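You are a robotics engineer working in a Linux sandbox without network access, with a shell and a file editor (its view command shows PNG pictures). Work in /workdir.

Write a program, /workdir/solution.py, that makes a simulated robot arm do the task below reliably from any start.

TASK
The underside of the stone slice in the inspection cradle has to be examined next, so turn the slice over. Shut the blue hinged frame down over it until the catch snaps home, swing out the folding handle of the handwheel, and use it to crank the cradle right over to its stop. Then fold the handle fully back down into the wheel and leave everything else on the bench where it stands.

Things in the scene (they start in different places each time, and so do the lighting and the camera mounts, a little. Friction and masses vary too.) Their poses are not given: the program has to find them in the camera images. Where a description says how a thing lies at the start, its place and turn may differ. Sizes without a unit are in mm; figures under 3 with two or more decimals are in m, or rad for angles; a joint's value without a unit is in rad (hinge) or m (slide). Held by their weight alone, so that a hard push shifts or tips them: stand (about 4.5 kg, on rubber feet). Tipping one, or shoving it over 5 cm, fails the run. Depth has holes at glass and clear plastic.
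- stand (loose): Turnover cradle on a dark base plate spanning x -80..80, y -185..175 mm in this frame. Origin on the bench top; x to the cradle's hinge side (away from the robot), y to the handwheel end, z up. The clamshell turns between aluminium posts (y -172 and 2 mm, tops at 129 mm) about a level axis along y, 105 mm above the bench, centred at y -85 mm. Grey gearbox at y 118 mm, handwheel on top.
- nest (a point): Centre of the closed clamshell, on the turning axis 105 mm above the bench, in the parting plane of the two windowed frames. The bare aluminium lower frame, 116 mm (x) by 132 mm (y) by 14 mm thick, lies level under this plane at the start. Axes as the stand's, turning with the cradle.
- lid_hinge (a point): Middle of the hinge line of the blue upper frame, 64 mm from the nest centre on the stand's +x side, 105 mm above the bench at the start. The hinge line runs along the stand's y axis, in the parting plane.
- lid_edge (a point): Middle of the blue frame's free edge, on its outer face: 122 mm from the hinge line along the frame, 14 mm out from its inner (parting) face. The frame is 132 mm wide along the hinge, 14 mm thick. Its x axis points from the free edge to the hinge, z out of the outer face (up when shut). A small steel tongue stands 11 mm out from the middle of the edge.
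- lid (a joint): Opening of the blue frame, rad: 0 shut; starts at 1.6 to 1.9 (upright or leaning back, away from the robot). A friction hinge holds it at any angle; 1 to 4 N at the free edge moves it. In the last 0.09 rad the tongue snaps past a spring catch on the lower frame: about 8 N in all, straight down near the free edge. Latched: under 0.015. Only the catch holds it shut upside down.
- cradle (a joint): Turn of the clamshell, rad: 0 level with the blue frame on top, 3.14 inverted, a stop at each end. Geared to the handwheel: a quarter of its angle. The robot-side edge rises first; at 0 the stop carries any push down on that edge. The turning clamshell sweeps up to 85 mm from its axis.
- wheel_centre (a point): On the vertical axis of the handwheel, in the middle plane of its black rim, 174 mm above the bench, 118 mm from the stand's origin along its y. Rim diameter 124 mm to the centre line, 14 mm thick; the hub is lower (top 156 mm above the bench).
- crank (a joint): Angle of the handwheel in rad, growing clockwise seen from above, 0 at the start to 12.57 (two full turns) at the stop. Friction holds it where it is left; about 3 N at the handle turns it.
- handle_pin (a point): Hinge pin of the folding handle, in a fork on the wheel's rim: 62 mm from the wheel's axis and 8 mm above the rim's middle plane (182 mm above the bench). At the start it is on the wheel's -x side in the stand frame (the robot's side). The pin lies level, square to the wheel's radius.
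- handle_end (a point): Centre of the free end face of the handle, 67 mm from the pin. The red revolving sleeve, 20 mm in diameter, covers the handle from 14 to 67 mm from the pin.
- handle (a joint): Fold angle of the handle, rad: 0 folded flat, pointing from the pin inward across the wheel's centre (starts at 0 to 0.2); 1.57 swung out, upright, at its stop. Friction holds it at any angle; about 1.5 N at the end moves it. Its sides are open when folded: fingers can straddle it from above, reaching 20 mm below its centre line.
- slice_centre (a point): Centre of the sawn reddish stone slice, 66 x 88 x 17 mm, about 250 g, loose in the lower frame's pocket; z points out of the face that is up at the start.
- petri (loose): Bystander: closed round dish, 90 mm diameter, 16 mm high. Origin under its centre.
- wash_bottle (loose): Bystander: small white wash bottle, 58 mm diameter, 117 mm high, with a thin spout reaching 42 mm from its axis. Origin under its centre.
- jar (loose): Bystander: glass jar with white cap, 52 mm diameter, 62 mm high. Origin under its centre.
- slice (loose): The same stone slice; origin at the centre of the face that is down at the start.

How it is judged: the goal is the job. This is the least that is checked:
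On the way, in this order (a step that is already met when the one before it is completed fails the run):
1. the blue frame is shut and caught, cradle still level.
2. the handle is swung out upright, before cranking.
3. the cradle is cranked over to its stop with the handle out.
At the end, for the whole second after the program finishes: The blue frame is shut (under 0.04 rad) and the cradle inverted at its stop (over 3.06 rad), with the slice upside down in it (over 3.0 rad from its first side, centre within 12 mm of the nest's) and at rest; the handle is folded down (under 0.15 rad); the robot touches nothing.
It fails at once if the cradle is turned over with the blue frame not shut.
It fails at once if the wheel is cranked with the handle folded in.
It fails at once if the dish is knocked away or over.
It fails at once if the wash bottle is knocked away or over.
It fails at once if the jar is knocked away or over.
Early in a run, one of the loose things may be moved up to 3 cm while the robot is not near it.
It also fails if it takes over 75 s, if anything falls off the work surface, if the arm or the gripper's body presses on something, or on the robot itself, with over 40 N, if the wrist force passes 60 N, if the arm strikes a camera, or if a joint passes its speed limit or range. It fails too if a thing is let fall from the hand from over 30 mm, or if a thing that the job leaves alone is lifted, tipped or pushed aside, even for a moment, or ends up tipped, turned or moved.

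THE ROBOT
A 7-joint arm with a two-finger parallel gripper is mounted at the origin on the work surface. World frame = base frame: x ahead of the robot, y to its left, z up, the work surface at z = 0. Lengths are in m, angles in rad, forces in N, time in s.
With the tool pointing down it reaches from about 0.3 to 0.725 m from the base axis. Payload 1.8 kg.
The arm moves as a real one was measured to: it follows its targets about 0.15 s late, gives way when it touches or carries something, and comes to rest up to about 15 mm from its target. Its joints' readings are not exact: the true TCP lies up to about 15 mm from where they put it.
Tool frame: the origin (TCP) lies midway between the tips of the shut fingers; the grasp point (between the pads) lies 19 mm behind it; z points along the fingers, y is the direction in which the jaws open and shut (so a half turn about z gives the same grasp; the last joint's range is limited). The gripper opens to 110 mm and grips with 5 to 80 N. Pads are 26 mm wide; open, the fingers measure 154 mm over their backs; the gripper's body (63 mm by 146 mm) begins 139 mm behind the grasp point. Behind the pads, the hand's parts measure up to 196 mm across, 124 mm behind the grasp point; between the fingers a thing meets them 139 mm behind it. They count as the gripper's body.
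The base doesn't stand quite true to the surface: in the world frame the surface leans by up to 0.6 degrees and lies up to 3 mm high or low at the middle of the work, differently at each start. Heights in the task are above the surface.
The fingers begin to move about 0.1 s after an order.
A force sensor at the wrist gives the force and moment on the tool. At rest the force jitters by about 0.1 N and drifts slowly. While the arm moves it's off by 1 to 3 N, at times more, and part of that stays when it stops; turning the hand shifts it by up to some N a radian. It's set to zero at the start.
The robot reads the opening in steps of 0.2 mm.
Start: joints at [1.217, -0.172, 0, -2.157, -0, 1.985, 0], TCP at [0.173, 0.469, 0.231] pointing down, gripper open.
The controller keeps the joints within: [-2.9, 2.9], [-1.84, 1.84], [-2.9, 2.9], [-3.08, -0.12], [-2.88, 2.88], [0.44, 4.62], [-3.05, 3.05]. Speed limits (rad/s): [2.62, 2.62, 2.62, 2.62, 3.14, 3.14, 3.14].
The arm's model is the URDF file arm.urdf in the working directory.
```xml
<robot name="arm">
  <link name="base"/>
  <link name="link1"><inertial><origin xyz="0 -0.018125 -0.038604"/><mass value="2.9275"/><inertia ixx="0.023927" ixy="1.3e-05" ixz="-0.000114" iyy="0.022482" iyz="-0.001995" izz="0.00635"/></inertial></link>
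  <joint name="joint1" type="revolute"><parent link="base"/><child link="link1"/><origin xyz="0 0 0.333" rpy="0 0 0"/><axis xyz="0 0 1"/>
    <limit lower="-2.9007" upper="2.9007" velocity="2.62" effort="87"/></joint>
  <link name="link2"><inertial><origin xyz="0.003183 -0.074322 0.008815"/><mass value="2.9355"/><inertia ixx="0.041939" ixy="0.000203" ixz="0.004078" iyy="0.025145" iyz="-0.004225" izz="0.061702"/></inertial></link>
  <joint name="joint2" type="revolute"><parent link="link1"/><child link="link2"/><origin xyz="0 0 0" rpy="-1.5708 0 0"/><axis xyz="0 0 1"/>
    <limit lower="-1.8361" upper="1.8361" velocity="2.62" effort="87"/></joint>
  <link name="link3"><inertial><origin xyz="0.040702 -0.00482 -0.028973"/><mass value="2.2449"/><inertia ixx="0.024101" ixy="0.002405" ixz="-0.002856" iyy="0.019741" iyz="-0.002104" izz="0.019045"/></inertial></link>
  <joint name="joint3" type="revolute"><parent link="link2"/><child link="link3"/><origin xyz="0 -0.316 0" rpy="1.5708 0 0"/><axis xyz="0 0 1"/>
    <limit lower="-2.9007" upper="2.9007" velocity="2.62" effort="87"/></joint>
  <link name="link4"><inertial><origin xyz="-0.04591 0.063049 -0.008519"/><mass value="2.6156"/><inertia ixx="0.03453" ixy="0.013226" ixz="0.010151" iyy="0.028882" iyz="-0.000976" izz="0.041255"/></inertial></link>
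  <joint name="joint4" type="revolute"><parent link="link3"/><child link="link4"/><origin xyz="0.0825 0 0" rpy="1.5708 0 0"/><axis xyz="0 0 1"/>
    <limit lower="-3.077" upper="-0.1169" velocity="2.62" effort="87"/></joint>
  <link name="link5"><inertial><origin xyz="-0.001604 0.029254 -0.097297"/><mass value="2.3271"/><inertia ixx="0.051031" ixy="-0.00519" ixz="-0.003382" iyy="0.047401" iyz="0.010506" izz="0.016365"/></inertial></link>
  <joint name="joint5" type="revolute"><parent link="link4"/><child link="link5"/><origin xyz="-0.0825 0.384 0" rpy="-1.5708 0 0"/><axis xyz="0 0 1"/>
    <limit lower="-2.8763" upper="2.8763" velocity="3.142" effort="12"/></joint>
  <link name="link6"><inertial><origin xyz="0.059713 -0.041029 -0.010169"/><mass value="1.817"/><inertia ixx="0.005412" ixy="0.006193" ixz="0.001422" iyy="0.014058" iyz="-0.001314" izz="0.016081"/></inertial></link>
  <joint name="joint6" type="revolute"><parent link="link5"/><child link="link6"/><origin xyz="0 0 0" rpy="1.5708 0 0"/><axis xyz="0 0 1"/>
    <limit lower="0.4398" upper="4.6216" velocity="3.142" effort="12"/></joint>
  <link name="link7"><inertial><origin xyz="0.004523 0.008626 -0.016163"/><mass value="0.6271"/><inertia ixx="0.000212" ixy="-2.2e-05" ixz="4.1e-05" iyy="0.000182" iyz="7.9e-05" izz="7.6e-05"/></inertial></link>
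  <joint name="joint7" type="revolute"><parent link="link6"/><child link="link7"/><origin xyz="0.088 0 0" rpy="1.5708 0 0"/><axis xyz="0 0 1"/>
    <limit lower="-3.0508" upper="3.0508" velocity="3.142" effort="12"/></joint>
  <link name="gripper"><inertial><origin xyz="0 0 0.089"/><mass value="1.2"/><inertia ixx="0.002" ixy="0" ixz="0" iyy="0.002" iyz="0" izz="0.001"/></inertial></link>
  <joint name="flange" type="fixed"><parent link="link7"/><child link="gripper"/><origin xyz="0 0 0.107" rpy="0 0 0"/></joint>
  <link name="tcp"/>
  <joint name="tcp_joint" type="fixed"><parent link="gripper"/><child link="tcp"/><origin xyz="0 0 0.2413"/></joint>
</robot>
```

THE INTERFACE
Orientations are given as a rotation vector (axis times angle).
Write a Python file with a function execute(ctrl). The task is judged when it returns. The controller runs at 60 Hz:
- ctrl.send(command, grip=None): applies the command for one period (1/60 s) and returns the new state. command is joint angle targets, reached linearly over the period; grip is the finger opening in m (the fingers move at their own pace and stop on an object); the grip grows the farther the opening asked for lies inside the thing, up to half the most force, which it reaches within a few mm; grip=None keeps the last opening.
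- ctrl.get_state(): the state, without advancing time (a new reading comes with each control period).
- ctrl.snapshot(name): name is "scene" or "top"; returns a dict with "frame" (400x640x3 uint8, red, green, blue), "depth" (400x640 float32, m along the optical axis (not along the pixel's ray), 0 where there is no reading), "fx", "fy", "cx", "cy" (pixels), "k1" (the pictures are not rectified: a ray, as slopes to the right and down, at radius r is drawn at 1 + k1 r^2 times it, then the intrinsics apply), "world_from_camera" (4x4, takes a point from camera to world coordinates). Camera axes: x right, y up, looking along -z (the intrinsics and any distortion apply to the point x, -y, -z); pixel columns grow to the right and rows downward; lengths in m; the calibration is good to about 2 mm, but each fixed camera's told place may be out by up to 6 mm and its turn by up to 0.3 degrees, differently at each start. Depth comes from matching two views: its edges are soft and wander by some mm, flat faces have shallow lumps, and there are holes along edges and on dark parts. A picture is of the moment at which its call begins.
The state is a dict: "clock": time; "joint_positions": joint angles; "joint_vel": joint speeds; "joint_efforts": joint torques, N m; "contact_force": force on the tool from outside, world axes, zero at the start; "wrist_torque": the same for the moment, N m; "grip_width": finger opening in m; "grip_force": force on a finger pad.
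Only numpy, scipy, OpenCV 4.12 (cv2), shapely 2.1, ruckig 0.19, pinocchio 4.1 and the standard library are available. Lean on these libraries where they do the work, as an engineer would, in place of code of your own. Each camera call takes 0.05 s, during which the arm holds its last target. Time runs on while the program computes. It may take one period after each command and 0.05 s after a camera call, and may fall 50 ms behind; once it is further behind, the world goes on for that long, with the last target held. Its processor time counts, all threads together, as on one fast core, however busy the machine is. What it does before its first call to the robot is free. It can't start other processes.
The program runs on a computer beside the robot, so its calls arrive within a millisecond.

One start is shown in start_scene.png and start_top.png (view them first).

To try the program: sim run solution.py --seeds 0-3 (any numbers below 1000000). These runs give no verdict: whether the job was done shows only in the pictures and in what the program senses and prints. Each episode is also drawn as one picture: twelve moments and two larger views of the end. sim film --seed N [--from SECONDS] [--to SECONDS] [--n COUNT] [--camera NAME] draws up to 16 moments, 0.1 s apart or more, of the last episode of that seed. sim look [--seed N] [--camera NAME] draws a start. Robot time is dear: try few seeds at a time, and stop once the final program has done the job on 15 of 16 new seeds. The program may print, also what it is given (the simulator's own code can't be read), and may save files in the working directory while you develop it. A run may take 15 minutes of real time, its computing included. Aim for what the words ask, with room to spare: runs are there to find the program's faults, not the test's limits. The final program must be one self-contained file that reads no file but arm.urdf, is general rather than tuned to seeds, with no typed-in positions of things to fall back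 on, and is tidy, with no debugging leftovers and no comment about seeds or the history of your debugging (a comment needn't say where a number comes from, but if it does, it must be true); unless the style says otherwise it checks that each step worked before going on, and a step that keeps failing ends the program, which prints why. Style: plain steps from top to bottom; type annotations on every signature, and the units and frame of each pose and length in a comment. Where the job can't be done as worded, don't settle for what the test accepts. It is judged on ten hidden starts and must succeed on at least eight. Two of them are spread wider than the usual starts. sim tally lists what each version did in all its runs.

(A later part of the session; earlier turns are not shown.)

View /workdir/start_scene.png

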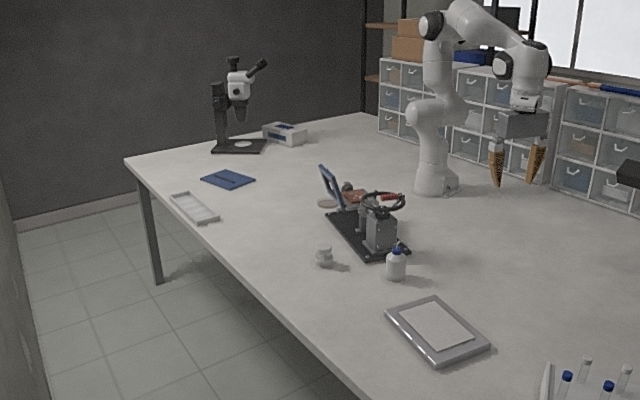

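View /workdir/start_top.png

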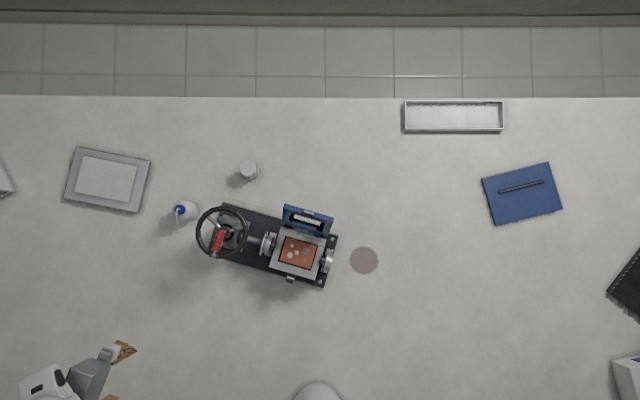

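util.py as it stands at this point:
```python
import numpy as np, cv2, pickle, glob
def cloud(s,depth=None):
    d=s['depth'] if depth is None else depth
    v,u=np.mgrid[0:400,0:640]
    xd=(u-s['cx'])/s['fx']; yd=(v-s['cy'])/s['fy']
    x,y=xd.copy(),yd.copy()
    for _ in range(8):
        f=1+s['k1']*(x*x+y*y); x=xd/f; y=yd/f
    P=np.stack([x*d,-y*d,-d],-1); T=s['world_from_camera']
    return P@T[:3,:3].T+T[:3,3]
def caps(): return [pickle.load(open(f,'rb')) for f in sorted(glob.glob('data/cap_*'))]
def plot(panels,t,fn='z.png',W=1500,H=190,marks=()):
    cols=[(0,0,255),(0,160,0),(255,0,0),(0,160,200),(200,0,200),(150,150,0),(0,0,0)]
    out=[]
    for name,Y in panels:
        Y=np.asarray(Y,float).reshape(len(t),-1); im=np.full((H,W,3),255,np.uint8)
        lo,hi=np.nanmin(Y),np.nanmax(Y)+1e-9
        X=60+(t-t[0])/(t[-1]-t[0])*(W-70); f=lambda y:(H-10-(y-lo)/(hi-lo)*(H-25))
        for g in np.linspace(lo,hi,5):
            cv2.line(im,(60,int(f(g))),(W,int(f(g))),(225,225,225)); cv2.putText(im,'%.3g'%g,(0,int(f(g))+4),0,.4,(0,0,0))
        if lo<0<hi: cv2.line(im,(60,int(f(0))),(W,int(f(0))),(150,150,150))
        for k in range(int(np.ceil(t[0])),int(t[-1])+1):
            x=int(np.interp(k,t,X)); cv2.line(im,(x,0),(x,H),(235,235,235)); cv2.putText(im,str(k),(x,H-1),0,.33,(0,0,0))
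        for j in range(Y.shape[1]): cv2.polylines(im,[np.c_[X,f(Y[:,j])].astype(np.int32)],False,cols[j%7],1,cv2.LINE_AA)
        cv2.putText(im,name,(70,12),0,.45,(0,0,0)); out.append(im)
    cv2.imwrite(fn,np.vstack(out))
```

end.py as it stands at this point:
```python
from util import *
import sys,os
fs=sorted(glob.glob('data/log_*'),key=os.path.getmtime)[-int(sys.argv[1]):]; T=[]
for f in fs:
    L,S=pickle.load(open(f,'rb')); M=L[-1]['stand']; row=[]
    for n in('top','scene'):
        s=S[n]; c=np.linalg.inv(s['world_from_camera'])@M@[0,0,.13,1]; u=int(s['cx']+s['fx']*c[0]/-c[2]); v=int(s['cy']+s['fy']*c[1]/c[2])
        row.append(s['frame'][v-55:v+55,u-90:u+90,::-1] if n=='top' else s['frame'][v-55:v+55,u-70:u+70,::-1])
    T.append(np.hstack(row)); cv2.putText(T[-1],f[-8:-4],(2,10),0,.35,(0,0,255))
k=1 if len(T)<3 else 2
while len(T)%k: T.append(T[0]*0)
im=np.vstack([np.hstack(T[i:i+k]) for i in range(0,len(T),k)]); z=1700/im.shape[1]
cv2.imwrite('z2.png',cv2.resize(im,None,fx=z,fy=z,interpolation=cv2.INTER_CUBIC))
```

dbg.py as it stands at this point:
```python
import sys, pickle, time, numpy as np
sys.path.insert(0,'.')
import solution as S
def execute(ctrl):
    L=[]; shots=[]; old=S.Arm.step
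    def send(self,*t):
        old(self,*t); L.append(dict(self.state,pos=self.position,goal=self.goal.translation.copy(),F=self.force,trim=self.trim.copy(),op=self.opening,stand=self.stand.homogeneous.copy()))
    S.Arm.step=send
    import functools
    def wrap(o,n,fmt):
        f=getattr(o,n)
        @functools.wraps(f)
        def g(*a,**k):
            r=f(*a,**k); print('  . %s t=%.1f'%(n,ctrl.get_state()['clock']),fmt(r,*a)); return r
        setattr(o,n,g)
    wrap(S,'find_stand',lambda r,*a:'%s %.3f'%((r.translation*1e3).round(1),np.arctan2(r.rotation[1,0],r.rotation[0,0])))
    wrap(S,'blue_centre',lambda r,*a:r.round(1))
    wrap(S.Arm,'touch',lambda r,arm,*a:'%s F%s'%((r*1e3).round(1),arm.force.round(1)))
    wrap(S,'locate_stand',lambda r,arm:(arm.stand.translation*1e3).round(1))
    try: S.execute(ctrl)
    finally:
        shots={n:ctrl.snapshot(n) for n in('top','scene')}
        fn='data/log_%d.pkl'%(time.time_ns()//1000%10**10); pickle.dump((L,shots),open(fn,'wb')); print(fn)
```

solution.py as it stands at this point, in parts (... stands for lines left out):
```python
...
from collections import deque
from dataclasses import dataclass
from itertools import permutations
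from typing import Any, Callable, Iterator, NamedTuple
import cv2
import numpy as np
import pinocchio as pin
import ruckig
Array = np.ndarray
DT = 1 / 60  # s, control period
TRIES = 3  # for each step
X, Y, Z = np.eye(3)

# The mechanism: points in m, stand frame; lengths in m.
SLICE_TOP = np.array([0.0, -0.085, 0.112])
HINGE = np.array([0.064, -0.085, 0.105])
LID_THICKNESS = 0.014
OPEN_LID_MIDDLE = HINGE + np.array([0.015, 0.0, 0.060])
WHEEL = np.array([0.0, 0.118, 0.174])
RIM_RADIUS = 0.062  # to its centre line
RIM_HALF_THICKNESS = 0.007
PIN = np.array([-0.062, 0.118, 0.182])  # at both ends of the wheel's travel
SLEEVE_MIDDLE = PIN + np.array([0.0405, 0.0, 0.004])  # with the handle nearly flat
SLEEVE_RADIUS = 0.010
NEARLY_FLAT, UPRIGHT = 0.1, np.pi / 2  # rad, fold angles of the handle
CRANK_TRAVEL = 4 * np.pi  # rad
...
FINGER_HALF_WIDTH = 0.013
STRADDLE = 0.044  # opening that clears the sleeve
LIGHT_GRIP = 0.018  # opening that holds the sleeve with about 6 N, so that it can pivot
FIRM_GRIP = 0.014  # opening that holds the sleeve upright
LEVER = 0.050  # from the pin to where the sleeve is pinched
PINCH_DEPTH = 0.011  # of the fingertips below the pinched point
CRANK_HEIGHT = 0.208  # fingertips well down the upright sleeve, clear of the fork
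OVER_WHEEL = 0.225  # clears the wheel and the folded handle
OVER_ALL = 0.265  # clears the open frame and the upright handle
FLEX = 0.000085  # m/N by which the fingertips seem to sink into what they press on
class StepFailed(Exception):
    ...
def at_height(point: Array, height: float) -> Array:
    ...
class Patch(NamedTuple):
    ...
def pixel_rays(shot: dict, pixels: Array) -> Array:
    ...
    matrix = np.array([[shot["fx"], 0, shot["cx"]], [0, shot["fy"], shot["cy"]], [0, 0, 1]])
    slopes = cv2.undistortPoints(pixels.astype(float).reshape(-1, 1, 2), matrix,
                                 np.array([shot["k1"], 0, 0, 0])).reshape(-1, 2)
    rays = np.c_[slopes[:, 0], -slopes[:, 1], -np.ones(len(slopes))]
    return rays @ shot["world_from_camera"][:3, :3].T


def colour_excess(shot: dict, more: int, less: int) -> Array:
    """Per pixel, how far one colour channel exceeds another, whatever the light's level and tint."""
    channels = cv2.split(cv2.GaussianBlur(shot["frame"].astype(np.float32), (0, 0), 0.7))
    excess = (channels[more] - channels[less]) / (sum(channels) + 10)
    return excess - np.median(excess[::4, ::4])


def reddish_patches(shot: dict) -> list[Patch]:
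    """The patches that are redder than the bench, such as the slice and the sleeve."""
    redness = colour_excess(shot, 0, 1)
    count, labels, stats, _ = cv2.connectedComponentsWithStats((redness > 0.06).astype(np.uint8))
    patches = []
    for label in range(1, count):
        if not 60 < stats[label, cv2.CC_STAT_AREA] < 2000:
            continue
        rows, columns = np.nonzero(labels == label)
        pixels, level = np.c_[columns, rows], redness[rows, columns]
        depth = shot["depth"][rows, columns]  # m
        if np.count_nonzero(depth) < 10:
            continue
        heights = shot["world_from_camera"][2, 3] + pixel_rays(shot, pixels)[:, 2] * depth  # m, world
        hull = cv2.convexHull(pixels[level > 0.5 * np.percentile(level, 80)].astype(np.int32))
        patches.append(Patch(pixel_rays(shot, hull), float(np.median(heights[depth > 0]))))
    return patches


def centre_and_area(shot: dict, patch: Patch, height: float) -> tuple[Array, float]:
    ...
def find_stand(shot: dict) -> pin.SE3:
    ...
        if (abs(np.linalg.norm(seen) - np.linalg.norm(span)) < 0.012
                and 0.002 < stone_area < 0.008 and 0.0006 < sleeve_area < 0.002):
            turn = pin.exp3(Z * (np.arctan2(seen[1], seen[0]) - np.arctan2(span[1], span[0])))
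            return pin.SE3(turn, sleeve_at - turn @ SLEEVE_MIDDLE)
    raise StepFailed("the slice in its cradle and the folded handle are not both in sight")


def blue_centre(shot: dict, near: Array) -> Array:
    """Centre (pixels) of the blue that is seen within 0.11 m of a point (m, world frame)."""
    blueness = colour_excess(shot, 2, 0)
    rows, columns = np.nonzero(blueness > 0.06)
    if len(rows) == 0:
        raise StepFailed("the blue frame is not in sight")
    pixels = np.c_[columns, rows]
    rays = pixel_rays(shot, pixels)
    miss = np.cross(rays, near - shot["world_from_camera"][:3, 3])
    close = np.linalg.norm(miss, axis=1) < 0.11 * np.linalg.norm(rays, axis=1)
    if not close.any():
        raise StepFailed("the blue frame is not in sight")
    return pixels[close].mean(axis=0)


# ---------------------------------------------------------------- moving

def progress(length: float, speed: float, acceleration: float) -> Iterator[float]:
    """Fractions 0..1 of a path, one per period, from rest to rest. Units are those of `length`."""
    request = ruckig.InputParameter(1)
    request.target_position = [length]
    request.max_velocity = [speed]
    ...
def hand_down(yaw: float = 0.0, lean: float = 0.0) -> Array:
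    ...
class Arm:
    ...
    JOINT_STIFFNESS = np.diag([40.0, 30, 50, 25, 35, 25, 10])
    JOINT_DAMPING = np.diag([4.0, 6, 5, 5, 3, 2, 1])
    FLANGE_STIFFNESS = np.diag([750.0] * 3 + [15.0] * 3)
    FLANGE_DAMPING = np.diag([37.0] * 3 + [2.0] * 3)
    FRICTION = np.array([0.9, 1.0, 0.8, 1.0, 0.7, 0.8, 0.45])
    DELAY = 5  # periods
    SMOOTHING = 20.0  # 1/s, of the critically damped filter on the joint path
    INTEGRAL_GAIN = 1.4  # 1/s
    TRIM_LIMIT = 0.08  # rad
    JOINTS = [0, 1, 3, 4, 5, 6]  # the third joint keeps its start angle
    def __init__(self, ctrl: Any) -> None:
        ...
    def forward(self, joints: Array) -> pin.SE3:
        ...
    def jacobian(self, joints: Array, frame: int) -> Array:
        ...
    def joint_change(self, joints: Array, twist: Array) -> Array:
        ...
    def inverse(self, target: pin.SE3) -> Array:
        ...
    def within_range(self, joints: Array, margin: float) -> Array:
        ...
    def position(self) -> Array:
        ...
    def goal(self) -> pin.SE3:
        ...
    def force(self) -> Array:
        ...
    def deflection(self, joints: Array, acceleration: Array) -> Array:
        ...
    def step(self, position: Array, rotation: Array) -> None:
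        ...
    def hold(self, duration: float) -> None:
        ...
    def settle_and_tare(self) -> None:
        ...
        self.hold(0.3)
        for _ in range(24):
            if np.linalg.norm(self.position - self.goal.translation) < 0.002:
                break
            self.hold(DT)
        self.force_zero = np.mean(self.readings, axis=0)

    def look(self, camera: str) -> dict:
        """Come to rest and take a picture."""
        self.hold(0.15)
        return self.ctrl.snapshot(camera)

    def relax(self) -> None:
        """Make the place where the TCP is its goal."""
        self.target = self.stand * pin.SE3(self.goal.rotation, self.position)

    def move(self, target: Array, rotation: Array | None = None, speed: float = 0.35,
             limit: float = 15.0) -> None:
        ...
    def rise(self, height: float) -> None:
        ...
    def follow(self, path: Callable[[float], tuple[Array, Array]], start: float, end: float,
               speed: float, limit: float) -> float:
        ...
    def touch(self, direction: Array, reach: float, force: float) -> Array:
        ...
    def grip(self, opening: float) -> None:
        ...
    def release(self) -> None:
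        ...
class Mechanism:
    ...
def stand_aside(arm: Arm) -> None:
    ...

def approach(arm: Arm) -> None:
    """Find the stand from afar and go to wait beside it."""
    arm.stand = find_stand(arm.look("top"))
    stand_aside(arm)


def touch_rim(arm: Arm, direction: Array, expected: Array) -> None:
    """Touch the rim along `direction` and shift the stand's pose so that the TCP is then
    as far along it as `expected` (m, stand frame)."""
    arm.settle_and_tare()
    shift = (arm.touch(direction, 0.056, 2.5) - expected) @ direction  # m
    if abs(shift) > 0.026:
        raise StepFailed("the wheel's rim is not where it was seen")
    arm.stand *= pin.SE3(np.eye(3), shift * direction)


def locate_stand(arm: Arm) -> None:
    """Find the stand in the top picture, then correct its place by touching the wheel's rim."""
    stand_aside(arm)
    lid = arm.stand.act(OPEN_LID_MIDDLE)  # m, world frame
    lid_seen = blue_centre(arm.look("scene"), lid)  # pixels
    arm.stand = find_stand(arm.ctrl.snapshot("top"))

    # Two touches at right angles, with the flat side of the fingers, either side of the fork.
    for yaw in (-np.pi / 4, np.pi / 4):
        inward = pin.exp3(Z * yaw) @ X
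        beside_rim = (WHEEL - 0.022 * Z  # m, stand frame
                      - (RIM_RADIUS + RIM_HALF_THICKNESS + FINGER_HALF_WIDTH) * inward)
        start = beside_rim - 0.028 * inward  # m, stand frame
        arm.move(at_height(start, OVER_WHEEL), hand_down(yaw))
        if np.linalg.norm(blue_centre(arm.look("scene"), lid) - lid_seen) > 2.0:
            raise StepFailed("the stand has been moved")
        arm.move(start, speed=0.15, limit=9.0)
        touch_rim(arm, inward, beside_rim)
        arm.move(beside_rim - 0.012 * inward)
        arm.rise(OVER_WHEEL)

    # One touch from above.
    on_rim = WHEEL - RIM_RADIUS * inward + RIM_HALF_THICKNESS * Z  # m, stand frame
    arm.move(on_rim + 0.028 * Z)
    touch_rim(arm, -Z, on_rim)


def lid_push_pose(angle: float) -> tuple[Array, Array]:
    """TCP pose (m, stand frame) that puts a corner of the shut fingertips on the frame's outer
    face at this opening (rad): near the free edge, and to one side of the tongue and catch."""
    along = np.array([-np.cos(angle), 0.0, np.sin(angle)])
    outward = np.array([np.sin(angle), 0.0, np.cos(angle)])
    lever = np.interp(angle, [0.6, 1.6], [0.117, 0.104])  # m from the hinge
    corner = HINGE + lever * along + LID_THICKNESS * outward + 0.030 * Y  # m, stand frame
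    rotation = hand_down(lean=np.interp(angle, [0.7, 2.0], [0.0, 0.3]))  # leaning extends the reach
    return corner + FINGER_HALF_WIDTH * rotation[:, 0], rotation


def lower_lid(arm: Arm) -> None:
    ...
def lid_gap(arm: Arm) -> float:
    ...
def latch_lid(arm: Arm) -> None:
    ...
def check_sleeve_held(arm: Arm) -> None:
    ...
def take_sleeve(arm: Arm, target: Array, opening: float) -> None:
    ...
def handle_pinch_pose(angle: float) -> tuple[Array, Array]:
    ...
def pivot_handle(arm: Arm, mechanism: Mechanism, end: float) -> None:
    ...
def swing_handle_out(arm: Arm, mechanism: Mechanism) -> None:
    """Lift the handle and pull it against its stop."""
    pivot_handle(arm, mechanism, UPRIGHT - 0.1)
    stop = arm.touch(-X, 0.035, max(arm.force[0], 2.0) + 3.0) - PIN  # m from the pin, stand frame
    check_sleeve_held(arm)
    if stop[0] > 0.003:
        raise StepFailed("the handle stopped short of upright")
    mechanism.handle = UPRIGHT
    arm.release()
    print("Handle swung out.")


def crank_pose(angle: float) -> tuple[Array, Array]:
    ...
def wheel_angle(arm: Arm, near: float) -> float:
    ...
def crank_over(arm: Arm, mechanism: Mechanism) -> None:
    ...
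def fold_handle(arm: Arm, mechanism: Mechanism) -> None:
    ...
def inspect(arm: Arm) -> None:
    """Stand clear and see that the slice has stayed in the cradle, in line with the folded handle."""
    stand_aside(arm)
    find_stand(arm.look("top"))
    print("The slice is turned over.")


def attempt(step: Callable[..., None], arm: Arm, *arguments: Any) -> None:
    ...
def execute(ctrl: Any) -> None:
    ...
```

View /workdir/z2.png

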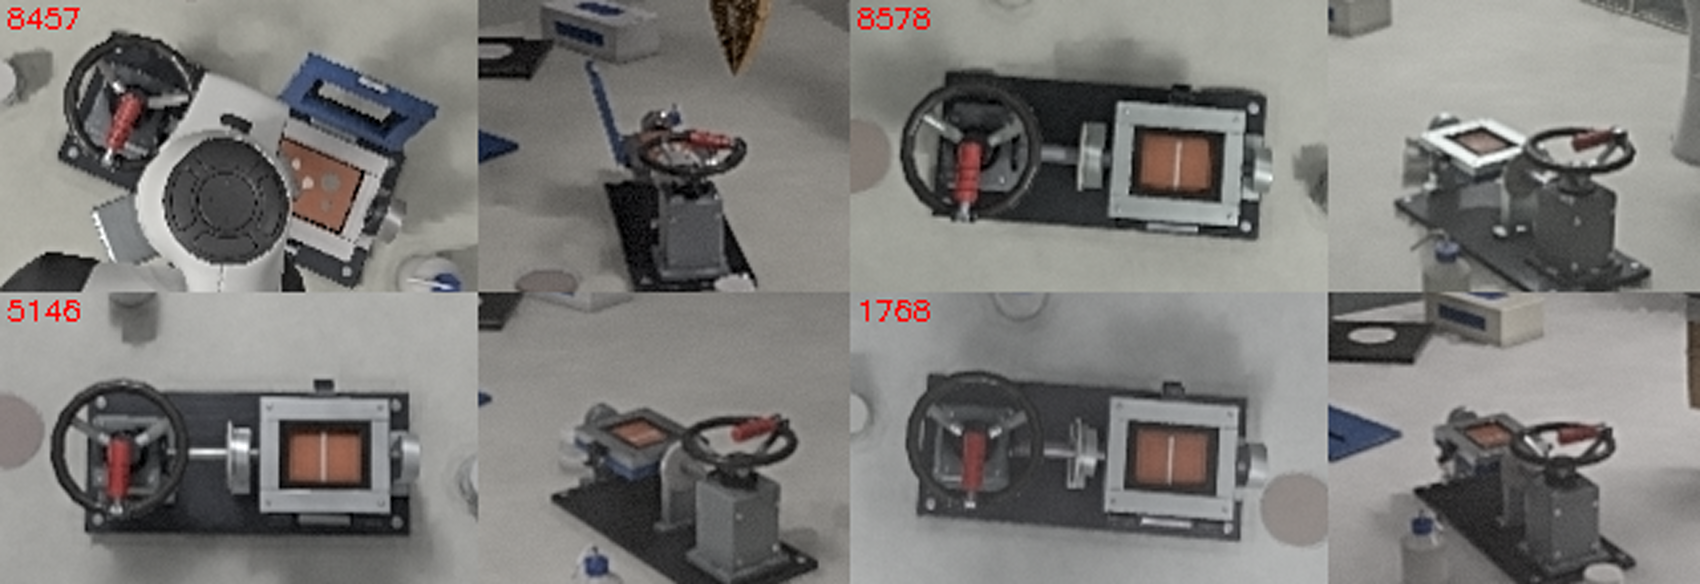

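```bash
cd /workdir; python - <<'E'
from util import *
for f in('8504551768','8504218578'):
  L,S=pickle.load(open('data/log_%s.pkl'%f,'rb')); print()
  for l in L:
    if (25.8<l['clock']<29.7 and round(l['clock']*60)%(12 if l['clock']<28 else 5)==0) or (46.2<l['clock']<49.3 and round(l['clock']*60)%15==0): print(round(l['clock'],2),((l['pos']-[-.062,.118,.182])*1e3).round(1),((l['goal']-[-.062,.118,.182])*1e3).round(1),l['F'].round(1),round(l['grip_force'],1))
E
```

```text

26.0 [49.8 -0.6 -6. ] [49.8  0.  -6. ] [-0.  0. -0.] 6.0
26.2 [49.8 -0.5 -6. ] [49.6  0.  -4.7] [-0.  0. -0.] 6.1
26.4 [49.8 -0.5 -5.9] [48.7  0.   0.5] [-0.1  0.1 -0.7] 6.1
26.6 [49.4 -0.6 -1.6] [46.6  0.   7.1] [ 0.5 -0.2 -3.2] 6.1
26.8 [48.1 -0.6  5.2] [43.6  0.  13.5] [ 0.8  0.1 -2.9] 6.3
27.0 [45.7 -0.7 12.2] [39.8 -0.  19.3] [ 1.2 -0.1 -3.4] 6.5
27.2 [42.5 -0.7 18.4] [35.1  0.  24.6] [ 2.  -0.2 -2.7] 6.6
27.4 [38.8 -0.7 23.7] [29.8 -0.  29.1] [ 2.2 -0.4 -2.4] 6.5
27.6 [33.7 -0.8 29.3] [24.  -0.  32.9] [ 2.9 -0.2 -1.7] 6.1
27.8 [28.1 -0.8 33.9] [17.6 -0.  35.8] [ 3.3 -0.5 -0.4] 5.8
28.0 [22.1 -0.8 37.6] [10.9 -0.  37.8] [ 3.6 -0.8  0.6] 5.7
28.08 [19.4 -0.9 38.9] [ 8.4  0.  38.3] [ 3.6 -0.3  1.1] 5.6
28.17 [16.6 -0.9 40.1] [ 6.6  0.  38.6] [ 3.4 -0.2  1.7] 5.6
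28.25 [14.1 -0.9 41. ] [ 5.5  0.  38.7] [ 3.4 -0.4  1.7] 5.6
28.33 [12.  -0.9 41.7] [ 5.   0.  38.7] [ 3.7 -0.5  2.2] 5.6
28.42 [10.7 -0.9 42.1] [ 5.   0.  38.8] [ 3.4 -0.4  2.4] 5.6
28.5 [10.  -0.9 42.2] [ 2.9  0.  38.8] [ 3.5 -0.4  2.4] 5.6
28.58 [ 9.3 -0.9 42.3] [ 0.8  0.  38.8] [ 3.8 -0.5  2.8] 5.6
28.67 [ 8.1 -0.9 42.6] [-1.3  0.  38.8] [ 3.8 -0.6  3.1] 5.6
28.75 [ 6.4 -0.9 42.9] [-3.3  0.  38.8] [ 3.6 -0.4  3.2] 5.6
28.83 [ 4.4 -0.9 43.2] [-5.4  0.  38.8] [ 3.7 -0.5  3.9] 5.7
28.92 [ 2.1 -0.9 43.4] [-7.5  0.  38.8] [ 3.3 -0.4  4.1] 5.7
29.0 [-0.2 -0.9 43.5] [-9.6  0.  38.8] [ 3.  -0.4  4.3] 5.8
29.08 [-2.5 -0.9 43.6] [-11.7   0.   38.8] [ 2.9 -0.5  4.3] 5.8
29.17 [-5.  -0.9 43.6] [-13.8   0.   38.8] [ 2.8 -0.6  4.4] 5.9
29.25 [-7.4 -0.9 43.4] [-15.8   0.   38.8] [ 2.6 -0.7  4.6] 5.9
29.33 [-9.8 -0.9 43.2] [-17.9  -0.   38.8] [ 2.4 -0.4  4.5] 6.0
29.42 [-11.4  -0.9  43.3] [-20.    0.   38.8] [ 6.  -0.4  2. ] 6.0
29.5 [-11.3  -0.9  43.1] [-11.3  -0.9  43.2] [ 6.7 -0.5  2.9] 6.0
29.58 [-10.4  -0.9  43.7] [-11.3  -0.9  43.2] [ 2.3 -0.5 -1. ] 5.9
29.67 [-10.7  -0.9  43.4] [-11.3  -0.9  43.2] [ 3.7 -0.6  2.4] 6.0
46.25 [ 0.3 -0.8 39.4] [ 0. -0. 39.] [ 0.2 -0.6 -0.1] 4.1
46.5 [ 0.3 -0.8 39.4] [ 0.2 -0.  39. ] [ 0.  -0.1 -0.1] 6.8
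46.75 [ 0.4 -0.7 39.4] [ 4.9  0.  38.8] [-0.5 -0.2 -0.1] 6.8
47.0 [ 3.4 -0.6 39.2] [13.4  0.  37.2] [-2.4 -1.2  1.8] 6.9
47.25 [10.9 -0.6 38. ] [21.6  0.  34.1] [-2.6 -1.   2.3] 7.0
47.5 [19.9 -0.6 35.1] [29.1 -0.  29.7] [-2.3 -0.6  2.7] 7.2
47.75 [28.9 -0.5 30.5] [35.7  0.  24. ] [-1.8 -0.8  2.8] 7.3
48.0 [36.8 -0.5 24.5] [41.3  0.  17.2] [-1.1 -0.6  2.8] 6.8
48.25 [43.5 -0.4 17.3] [45.6  0.   9.6] [-1.  -0.5  2.9] 6.2
48.5 [48.6 -0.4  9.5] [48.5  0.   1.3] [-0.1 -0.4  2.7] 5.9
48.75 [52.1 -0.3  1.6] [49.6  0.  -5.1] [ 0.6 -0.3  2.5] 5.7
49.0 [53.5 -0.3 -2.9] [53.4 -0.3 -2.6] [ 1.4 -0.4  2.2] 5.6
49.25 [53.6 -0.4 -2.8] [53.4 -0.3 -2.6] [-0.  -0.   0.1] 0.0

26.0 [49.4 -0.6 -6.8] [49.7 -0.  -5.2] [-0.4 -1.   1. ] 6.1
26.2 [49.5 -0.6 -6.4] [48.9  0.  -0.6] [-0.3 -1.  -0.8] 6.1
26.4 [48.8 -0.8 -1.3] [47. -0.  6.] [ 0.2 -0.3 -3. ] 6.2
26.6 [47.1 -0.8  5.7] [44.2  0.  12.4] [ 0.4 -0.4 -3.3] 6.4
26.8 [44.8 -0.8 11.7] [40.5 -0.  18.4] [ 0.7 -0.5 -2.9] 6.6
27.0 [41.6 -0.8 17.5] [36.  -0.  23.7] [ 1.  -0.8 -2.9] 6.9
27.2 [37.6 -0.9 23.2] [30.8 -0.  28.4] [ 1.9 -1.1 -2.4] 7.0
27.4 [33.2 -0.9 27.9] [25.   0.  32.3] [ 2.4 -1.2 -1.9] 6.7
27.6 [27.5 -0.9 32.6] [18.7  0.  35.4] [ 2.5 -1.5 -1.2] 6.4
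27.8 [21.4 -0.9 36.3] [12.   0.  37.5] [ 2.9 -1.3 -0.3] 6.2
28.0 [15.1 -0.9 39.2] [ 6.6 -0.  38.6] [ 2.8 -1.7  0.8] 6.1
28.08 [12.7 -0.9 40. ] [ 5.5 -0.  38.7] [ 2.7 -1.6  1. ] 6.1
28.17 [10.8 -0.9 40.6] [ 5.   0.  38.7] [ 2.7 -1.6  1.2] 6.1
28.25 [ 9.6 -0.9 40.9] [ 5.  -0.  38.8] [ 2.5 -1.6  1.4] 6.1
28.33 [ 8.9 -0.9 41. ] [ 2.9 -0.  38.8] [ 2.8 -1.5  1.4] 6.0
28.42 [ 8.2 -0.9 41.2] [ 0.8  0.  38.8] [ 3.3 -1.5  1.9] 6.1
28.5 [ 6.7 -0.9 41.4] [-1.3 -0.  38.8] [ 3.2 -1.6  2.2] 6.1
28.58 [ 4.8 -0.9 41.7] [-3.3 -0.  38.8] [ 3.2 -1.6  2.4] 6.1
28.67 [ 2.6 -0.9 42. ] [-5.4 -0.  38.8] [ 3.1 -1.5  2.8] 6.1
28.75 [ 0.2 -0.9 42.2] [-7.5 -0.  38.8] [ 2.8 -1.6  2.9] 6.1
28.83 [-2.3 -0.9 42.3] [-9.6 -0.  38.8] [ 2.5 -1.4  3.2] 6.1
28.92 [-4.8 -1.  42.4] [-11.7  -0.   38.8] [ 2.9 -1.4  3. ] 6.1
29.0 [-7.2 -1.  42.3] [-13.8  -0.   38.8] [ 2.5 -1.   3.3] 6.2
29.08 [-9.7 -1.  42.1] [-15.8  -0.   38.8] [ 2.5 -1.3  2.8] 6.2
29.17 [-10.9  -1.3  42.2] [-10.7  -1.2  42.2] [6.6 0.1 0.1] 6.2
29.25 [-10.6  -1.3  42.5] [-10.7  -1.2  42.2] [ 5.8  0.6 -1.7] 6.2
29.33 [-9.8 -1.3 42. ] [-10.7  -1.2  42.2] [1.6 0.7 2.4] 6.2
29.42 [-9.9 -1.2 42.3] [-10.7  -1.2  42.2] [ 1.6 -0.4  1.2] 0.5
29.5 [-11.9  -2.4  41.3] [-10.7  -1.2  42.2] [-0.2 -0.3 -0.3] 0.0
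29.58 [-13.1  -3.   40.6] [-10.7  -1.2  42.2] [-0.2 -0.2 -0.3] 0.0
29.67 [-13.1  -3.1  40.5] [-8.7 -1.  42.2] [-0.  -0.1 -0. ] 0.0
46.25 [ 0.2 -1.  39.5] [ 1.9 -0.  39. ] [ 0.1 -0.4 -0.6] 6.8
46.5 [ 1.6 -0.9 39.3] [ 9.4  0.  38.1] [-1.9 -0.7  1.8] 6.8
46.75 [ 7.7 -1.  38.6] [17.8 -0.  35.7] [-2.3 -0.1  2.4] 6.9
47.0 [16.1 -0.9 36.5] [25.7 -0.  31.9] [-2.2 -0.7  2.6] 7.0
47.25 [25.3 -0.9 32.5] [32.8 -0.  26.8] [-1.7 -1.4  2.9] 7.3
47.5 [33.2 -0.8 27.4] [38.8 -0.  20.5] [-1.3 -1.5  3. ] 7.1
47.75 [40.4 -0.7 20.9] [43.7  0.  13.2] [-0.9 -1.5  2.7] 6.5
48.0 [46.2 -0.6 13.4] [47.3 -0.   5.3] [ 0.  -1.5  2.6] 6.1
48.25 [50.5 -0.5  5.3] [49.3 -0.  -2.8] [ 0.8 -1.8  2.9] 5.9
48.5 [53.  -0.4 -1.6] [49.7 -0.  -6. ] [ 1.6 -1.6  2.4] 5.8
48.75 [53.4 -0.6 -2.5] [53.2 -0.4 -2.3] [ 0.6 -0.4  0.5] 5.7
49.0 [53.7 -0.1 -2.8] [53.2 -0.4 -2.3] [-0.1 -0.1 -0. ] 0.0
49.25 [54.4  0.3  0.9] [53.2 -0.4 18.4] [ 0.  -0.  -1.4] 0.0
```

```bash
cd /workdir; python - <<'E'
s=open('solution.py').read()
a=s.index('def colour_excess'); b=s.index('def reddish_patches')
s=s[:a]+s[b:]
s=s.replace('''    redness = colour_excess(shot, 0, 1)
''','''    red, green, blue = cv2.split(cv2.GaussianBlur(shot["frame"].astype(np.float32), (0, 0), 0.7))
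    redness = (red - green) / (red + green + blue + 10)
    redness -= np.median(redness[::4, ::4])
''')
a=s.index('def blue_centre'); b=s.index('# ---------------------------------------------------------------- moving')
s=s[:a]+'''def check_unmoved(shot: dict, stand: pin.SE3) -> None:
    """Fail unless the slice is still where the stand's pose (m, world frame) puts it."""
    expected = stand.act(SLICE_TOP)  # m, world frame
    centres = [centre_and_area(shot, patch, SLICE_TOP[2])[0] for patch in reddish_patches(shot)]
    if not any(np.linalg.norm(centre - expected) < 0.008 for centre in centres):
        raise StepFailed("the stand has been moved")


'''+s[b:]
s=s.replace('''OPEN_LID_MIDDLE = HINGE + np.array([0.015, 0.0, 0.060])
''','')
s=s.replace('''    def look(self, camera: str) -> dict:
        """Come to rest and take a picture."""
        self.hold(0.15)
        return self.ctrl.snapshot(camera)''','''    def look(self) -> dict:
        """Come to rest and take a picture from above."""
        self.hold(0.15)
        return self.ctrl.snapshot("top")''').replace('look("top")','look()')
a=s.index('def touch_rim'); b=s.index('def lid_push_pose')
s=s[:a]+'''def touch_rim(arm: Arm, direction: Array, expected: Array) -> None:
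    """Touch the rim along `direction` and shift the stand's pose so that the TCP is then
    as far along it as `expected` (m, stand frame)."""
    arm.settle_and_tare()
    shift = (arm.touch(direction, 0.06, 2.5) - expected) @ direction  # m
    arm.stand *= pin.SE3(np.eye(3), shift * direction)


def locate_stand(arm: Arm) -> None:
    """Find the stand in the top picture, then correct its place by touching the wheel's rim."""
    stand_aside(arm)
    seen = find_stand(arm.look())  # m, world frame
    arm.stand = seen.copy()

    # Two touches at right angles, with the flat side of the fingers, either side of the fork.
    # The slice stays in sight during the first, which shows if the stand moves as the hand comes in.
    for yaw, slice_in_sight in ((-np.pi / 4, True), (np.pi / 4, False)):
        inward = pin.exp3(Z * yaw) @ X
        beside_rim = (WHEEL - 0.022 * Z  # m, stand frame
                      - (RIM_RADIUS + RIM_HALF_THICKNESS + FINGER_HALF_WIDTH) * inward)
        start = beside_rim - 0.028 * inward  # m, stand frame
        arm.move(at_height(start, OVER_WHEEL), hand_down(yaw))
        if slice_in_sight:
            check_unmoved(arm.look(), seen)
        arm.move(start, speed=0.15, limit=9.0)
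        touch_rim(arm, inward, beside_rim)
        arm.move(beside_rim - 0.012 * inward)
        arm.rise(OVER_WHEEL)
        if slice_in_sight:
            check_unmoved(arm.look(), seen)

    # One touch from above.
    on_rim = WHEEL - RIM_RADIUS * inward + RIM_HALF_THICKNESS * Z  # m, stand frame
    arm.move(on_rim + 0.028 * Z)
    touch_rim(arm, -Z, on_rim)
    if np.linalg.norm(arm.stand.translation - seen.translation) > 0.03:
        raise StepFailed("the wheel's rim is not where it was seen")


'''+s[b:]
s=s.replace("max(arm.force[0], 2.0) + 3.0","max(arm.force[0], 2.0) + 2.5")
open('solution.py','w').write(s)
s=open('dbg.py').read()
s=s.replace("wrap(S,'blue_centre',lambda r,*a:r.round(1))","wrap(S,'check_unmoved',lambda r,sh,st:round(1e3*min(np.linalg.norm(S.centre_and_area(sh,p,.112)[0]-st.act(S.SLICE_TOP)) for p in S.reddish_patches(sh)),1))")
open('dbg.py','w').write(s)
E
sim run dbg.py --seeds 9,13,2,11 2>&1 | tail -100; python end.py 4
```

View /workdir/z2.png

```text
seed 9: ran (55.11 s, 0.11 s of it while the program computed)
  peaks (forces smoothed over 0.04 s; joint_speed as a share of its limit): {'wrist_N': 27.9, 'joint_speed': 0.7}
  printed:
      . find_stand t=0.2 [ 506.2 -107.6    0. ] -0.448
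      . find_stand t=2.4 [ 506.1 -108.9    0. ] -0.449
      . check_unmoved t=3.3 2.2
      . touch t=5.8 [-54.6 174.  152. ] F[-2.   2.3  0.4]
      . check_unmoved t=7.1 2.3
      . touch t=10.9 [-59.8  58.7 151.9] F[-1.3 -2.4  0.8]
      . touch t=13.8 [-44.3  74.8 188.1] F[-0.5 -0.1  2.6]
      . locate_stand t=13.8 [ 505.3 -113.2    7.1]
      . touch t=22.1 [-41.1 -54.2 119.7] F[-2.  -0.2 10. ]
    Frame latched, with 30 N.
      . touch t=28.8 [-67.5 117.  221.1] F[ 6.  -0.6 -2. ]
    Handle swung out.
      . touch t=43.8 [-64.3 118.5 207.6] F[ 0.4 -9.1  0.2]
    Cranked to the stop, at 12.57 rad.
      . touch t=51.7 [-14.9 118.6 190.1] F[ 0.8 -1.5  7.5]
    Handle folded flat.
      . find_stand t=53.6 [ 507.5 -108.9    0. ] -0.452
    The slice is turned over.
    data/log_8613280090.pkl
seed 13: ran (55.13 s, 0.08 s of it while the program computed)
  peaks (forces smoothed over 0.04 s; joint_speed as a share of its limit): {'wrist_N': 31.75, 'joint_speed': 0.65}
  printed:
      . find_stand t=0.2 [579.4 107.5   0. ] -0.154
      . find_stand t=2.2 [579.6 106.9   0. ] -0.157
      . check_unmoved t=3.2 1.2
      . touch t=5.9 [-52.6 170.4 152.2] F[-2.   2.5  0.4]
      . check_unmoved t=7.1 1.2
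      . touch t=11.0 [-57.9  60.8 152.1] F[-1.6 -1.9  0.8]
      . touch t=13.9 [-44.4  74.7 189.7] F[-0.5 -0.2  3.1]
      . locate_stand t=13.9 [584.7 100.9   8.7]
      . touch t=22.4 [-41.4 -54.3 118.7] F[-2.4 -0.8 10.8]
    Frame latched, with 33 N.
      . touch t=29.0 [-67.6 117.2 221.7] F[ 5.2 -0.5 -1.1]
    Handle swung out.
      . touch t=43.9 [-63.9 118.9 207.7] F[ 0.5 -9.1  0.3]
    Cranked to the stop, at 12.58 rad.
      . touch t=51.7 [-15.7 118.  190.8] F[ 0.1 -0.7  7.2]
    Handle folded flat.
      . find_stand t=53.6 [580.4 104.7   0. ] -0.170
    The slice is turned over.
    data/log_8614417443.pkl
seed 2: ran (54.94 s, 0.06 s of it while the program computed)
  peaks (forces smoothed over 0.04 s; joint_speed as a share of its limit): {'wrist_N': 35.67, 'joint_speed': 0.67}
  printed:
      . find_stand t=0.2 [567.9 -61.3   0. ] -0.426
      . find_stand t=2.4 [567.8 -61.3   0. ] -0.427
      . check_unmoved t=3.3 1.4
      . touch t=5.8 [-55.3 174.3 152. ] F[-1.8  2.7 -0.2]
      . check_unmoved t=7.0 1.1
      . touch t=10.8 [-60.1  58.7 152.1] F[-1.7 -2.1  0.8]
      . touch t=13.8 [-44.4  74.9 187.9] F[-0.7 -0.1  3.1]
      . locate_stand t=13.8 [566.6 -65.    6.9]
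      . touch t=22.4 [-39.8 -54.8 118. ] F[-2.4 -0.6 10.4]
    Frame latched, with 36 N.
      . touch t=29.1 [-68.2 116.4 221.7] F[ 5.5 -1.2 -1.1]
    Handle swung out.
      . touch t=44.0 [-63.8 118.1 207.6] F[ 0.6 -9.1  0.2]
    Cranked to the stop, at 12.57 rad.
      . touch t=51.6 [-15.8 118.2 190.9] F[ 0.1 -1.   7.5]
    Handle folded flat.
      . find_stand t=53.5 [568.5 -62.1   0. ] -0.430
    The slice is turned over.
    data/log_8617023912.pkl
seed 11: ran (55.65 s, 0.1 s of it while the program computed)
  peaks (forces smoothed over 0.04 s; joint_speed as a share of its limit): {'wrist_N': 28.46, 'joint_speed': 0.69}
  printed:
      . find_stand t=0.2 [447.1  37.7   0. ] -0.007
      . find_stand t=2.1 [447.   37.7   0. ] -0.007
      . check_unmoved t=3.1 2.1
      . touch t=5.9 [-50.8 169.1 152.1] F[-2.3  2.   0.8]
      . check_unmoved t=7.1 0.8
      . touch t=11.3 [-50.4  67.8 152. ] F[-2.5 -2.8  2.2]
      . touch t=14.4 [-44.   74.9 183.4] F[-0.9 -0.3  3.3]
      . locate_stand t=14.4 [461.8  38.3   2.4]
      . touch t=22.8 [-40.7 -55.3 119.7] F[-2.   1.1 10.4]
    Frame latched, with 31 N.
      . touch t=29.5 [-71.2 117.2 223.7] F[ 5.5 -0.4  1.1]
    Handle swung out.
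      . touch t=44.4 [-63.4 118.8 206.7] F[-1.2 -9.1  1.2]
    Cranked to the stop, at 12.58 rad.
      . touch t=52.2 [-14.5 118.4 190.7] F[ 0.4 -1.3  7.1]
    Handle folded flat.
      . find_stand t=54.1 [448.3  36.9   0. ] -0.004
    The slice is turned over.
    data/log_8613991622.pkl
seed 2 drawn, picture: /workdir/pics/film_32_2.png
seed 9 drawn, picture: /workdir/pics/film_32_9.png
seed 11 drawn, picture: /workdir/pics/film_32_11.png
seed 13 drawn, picture: /workdir/pics/film_32_13.png
4 run
```

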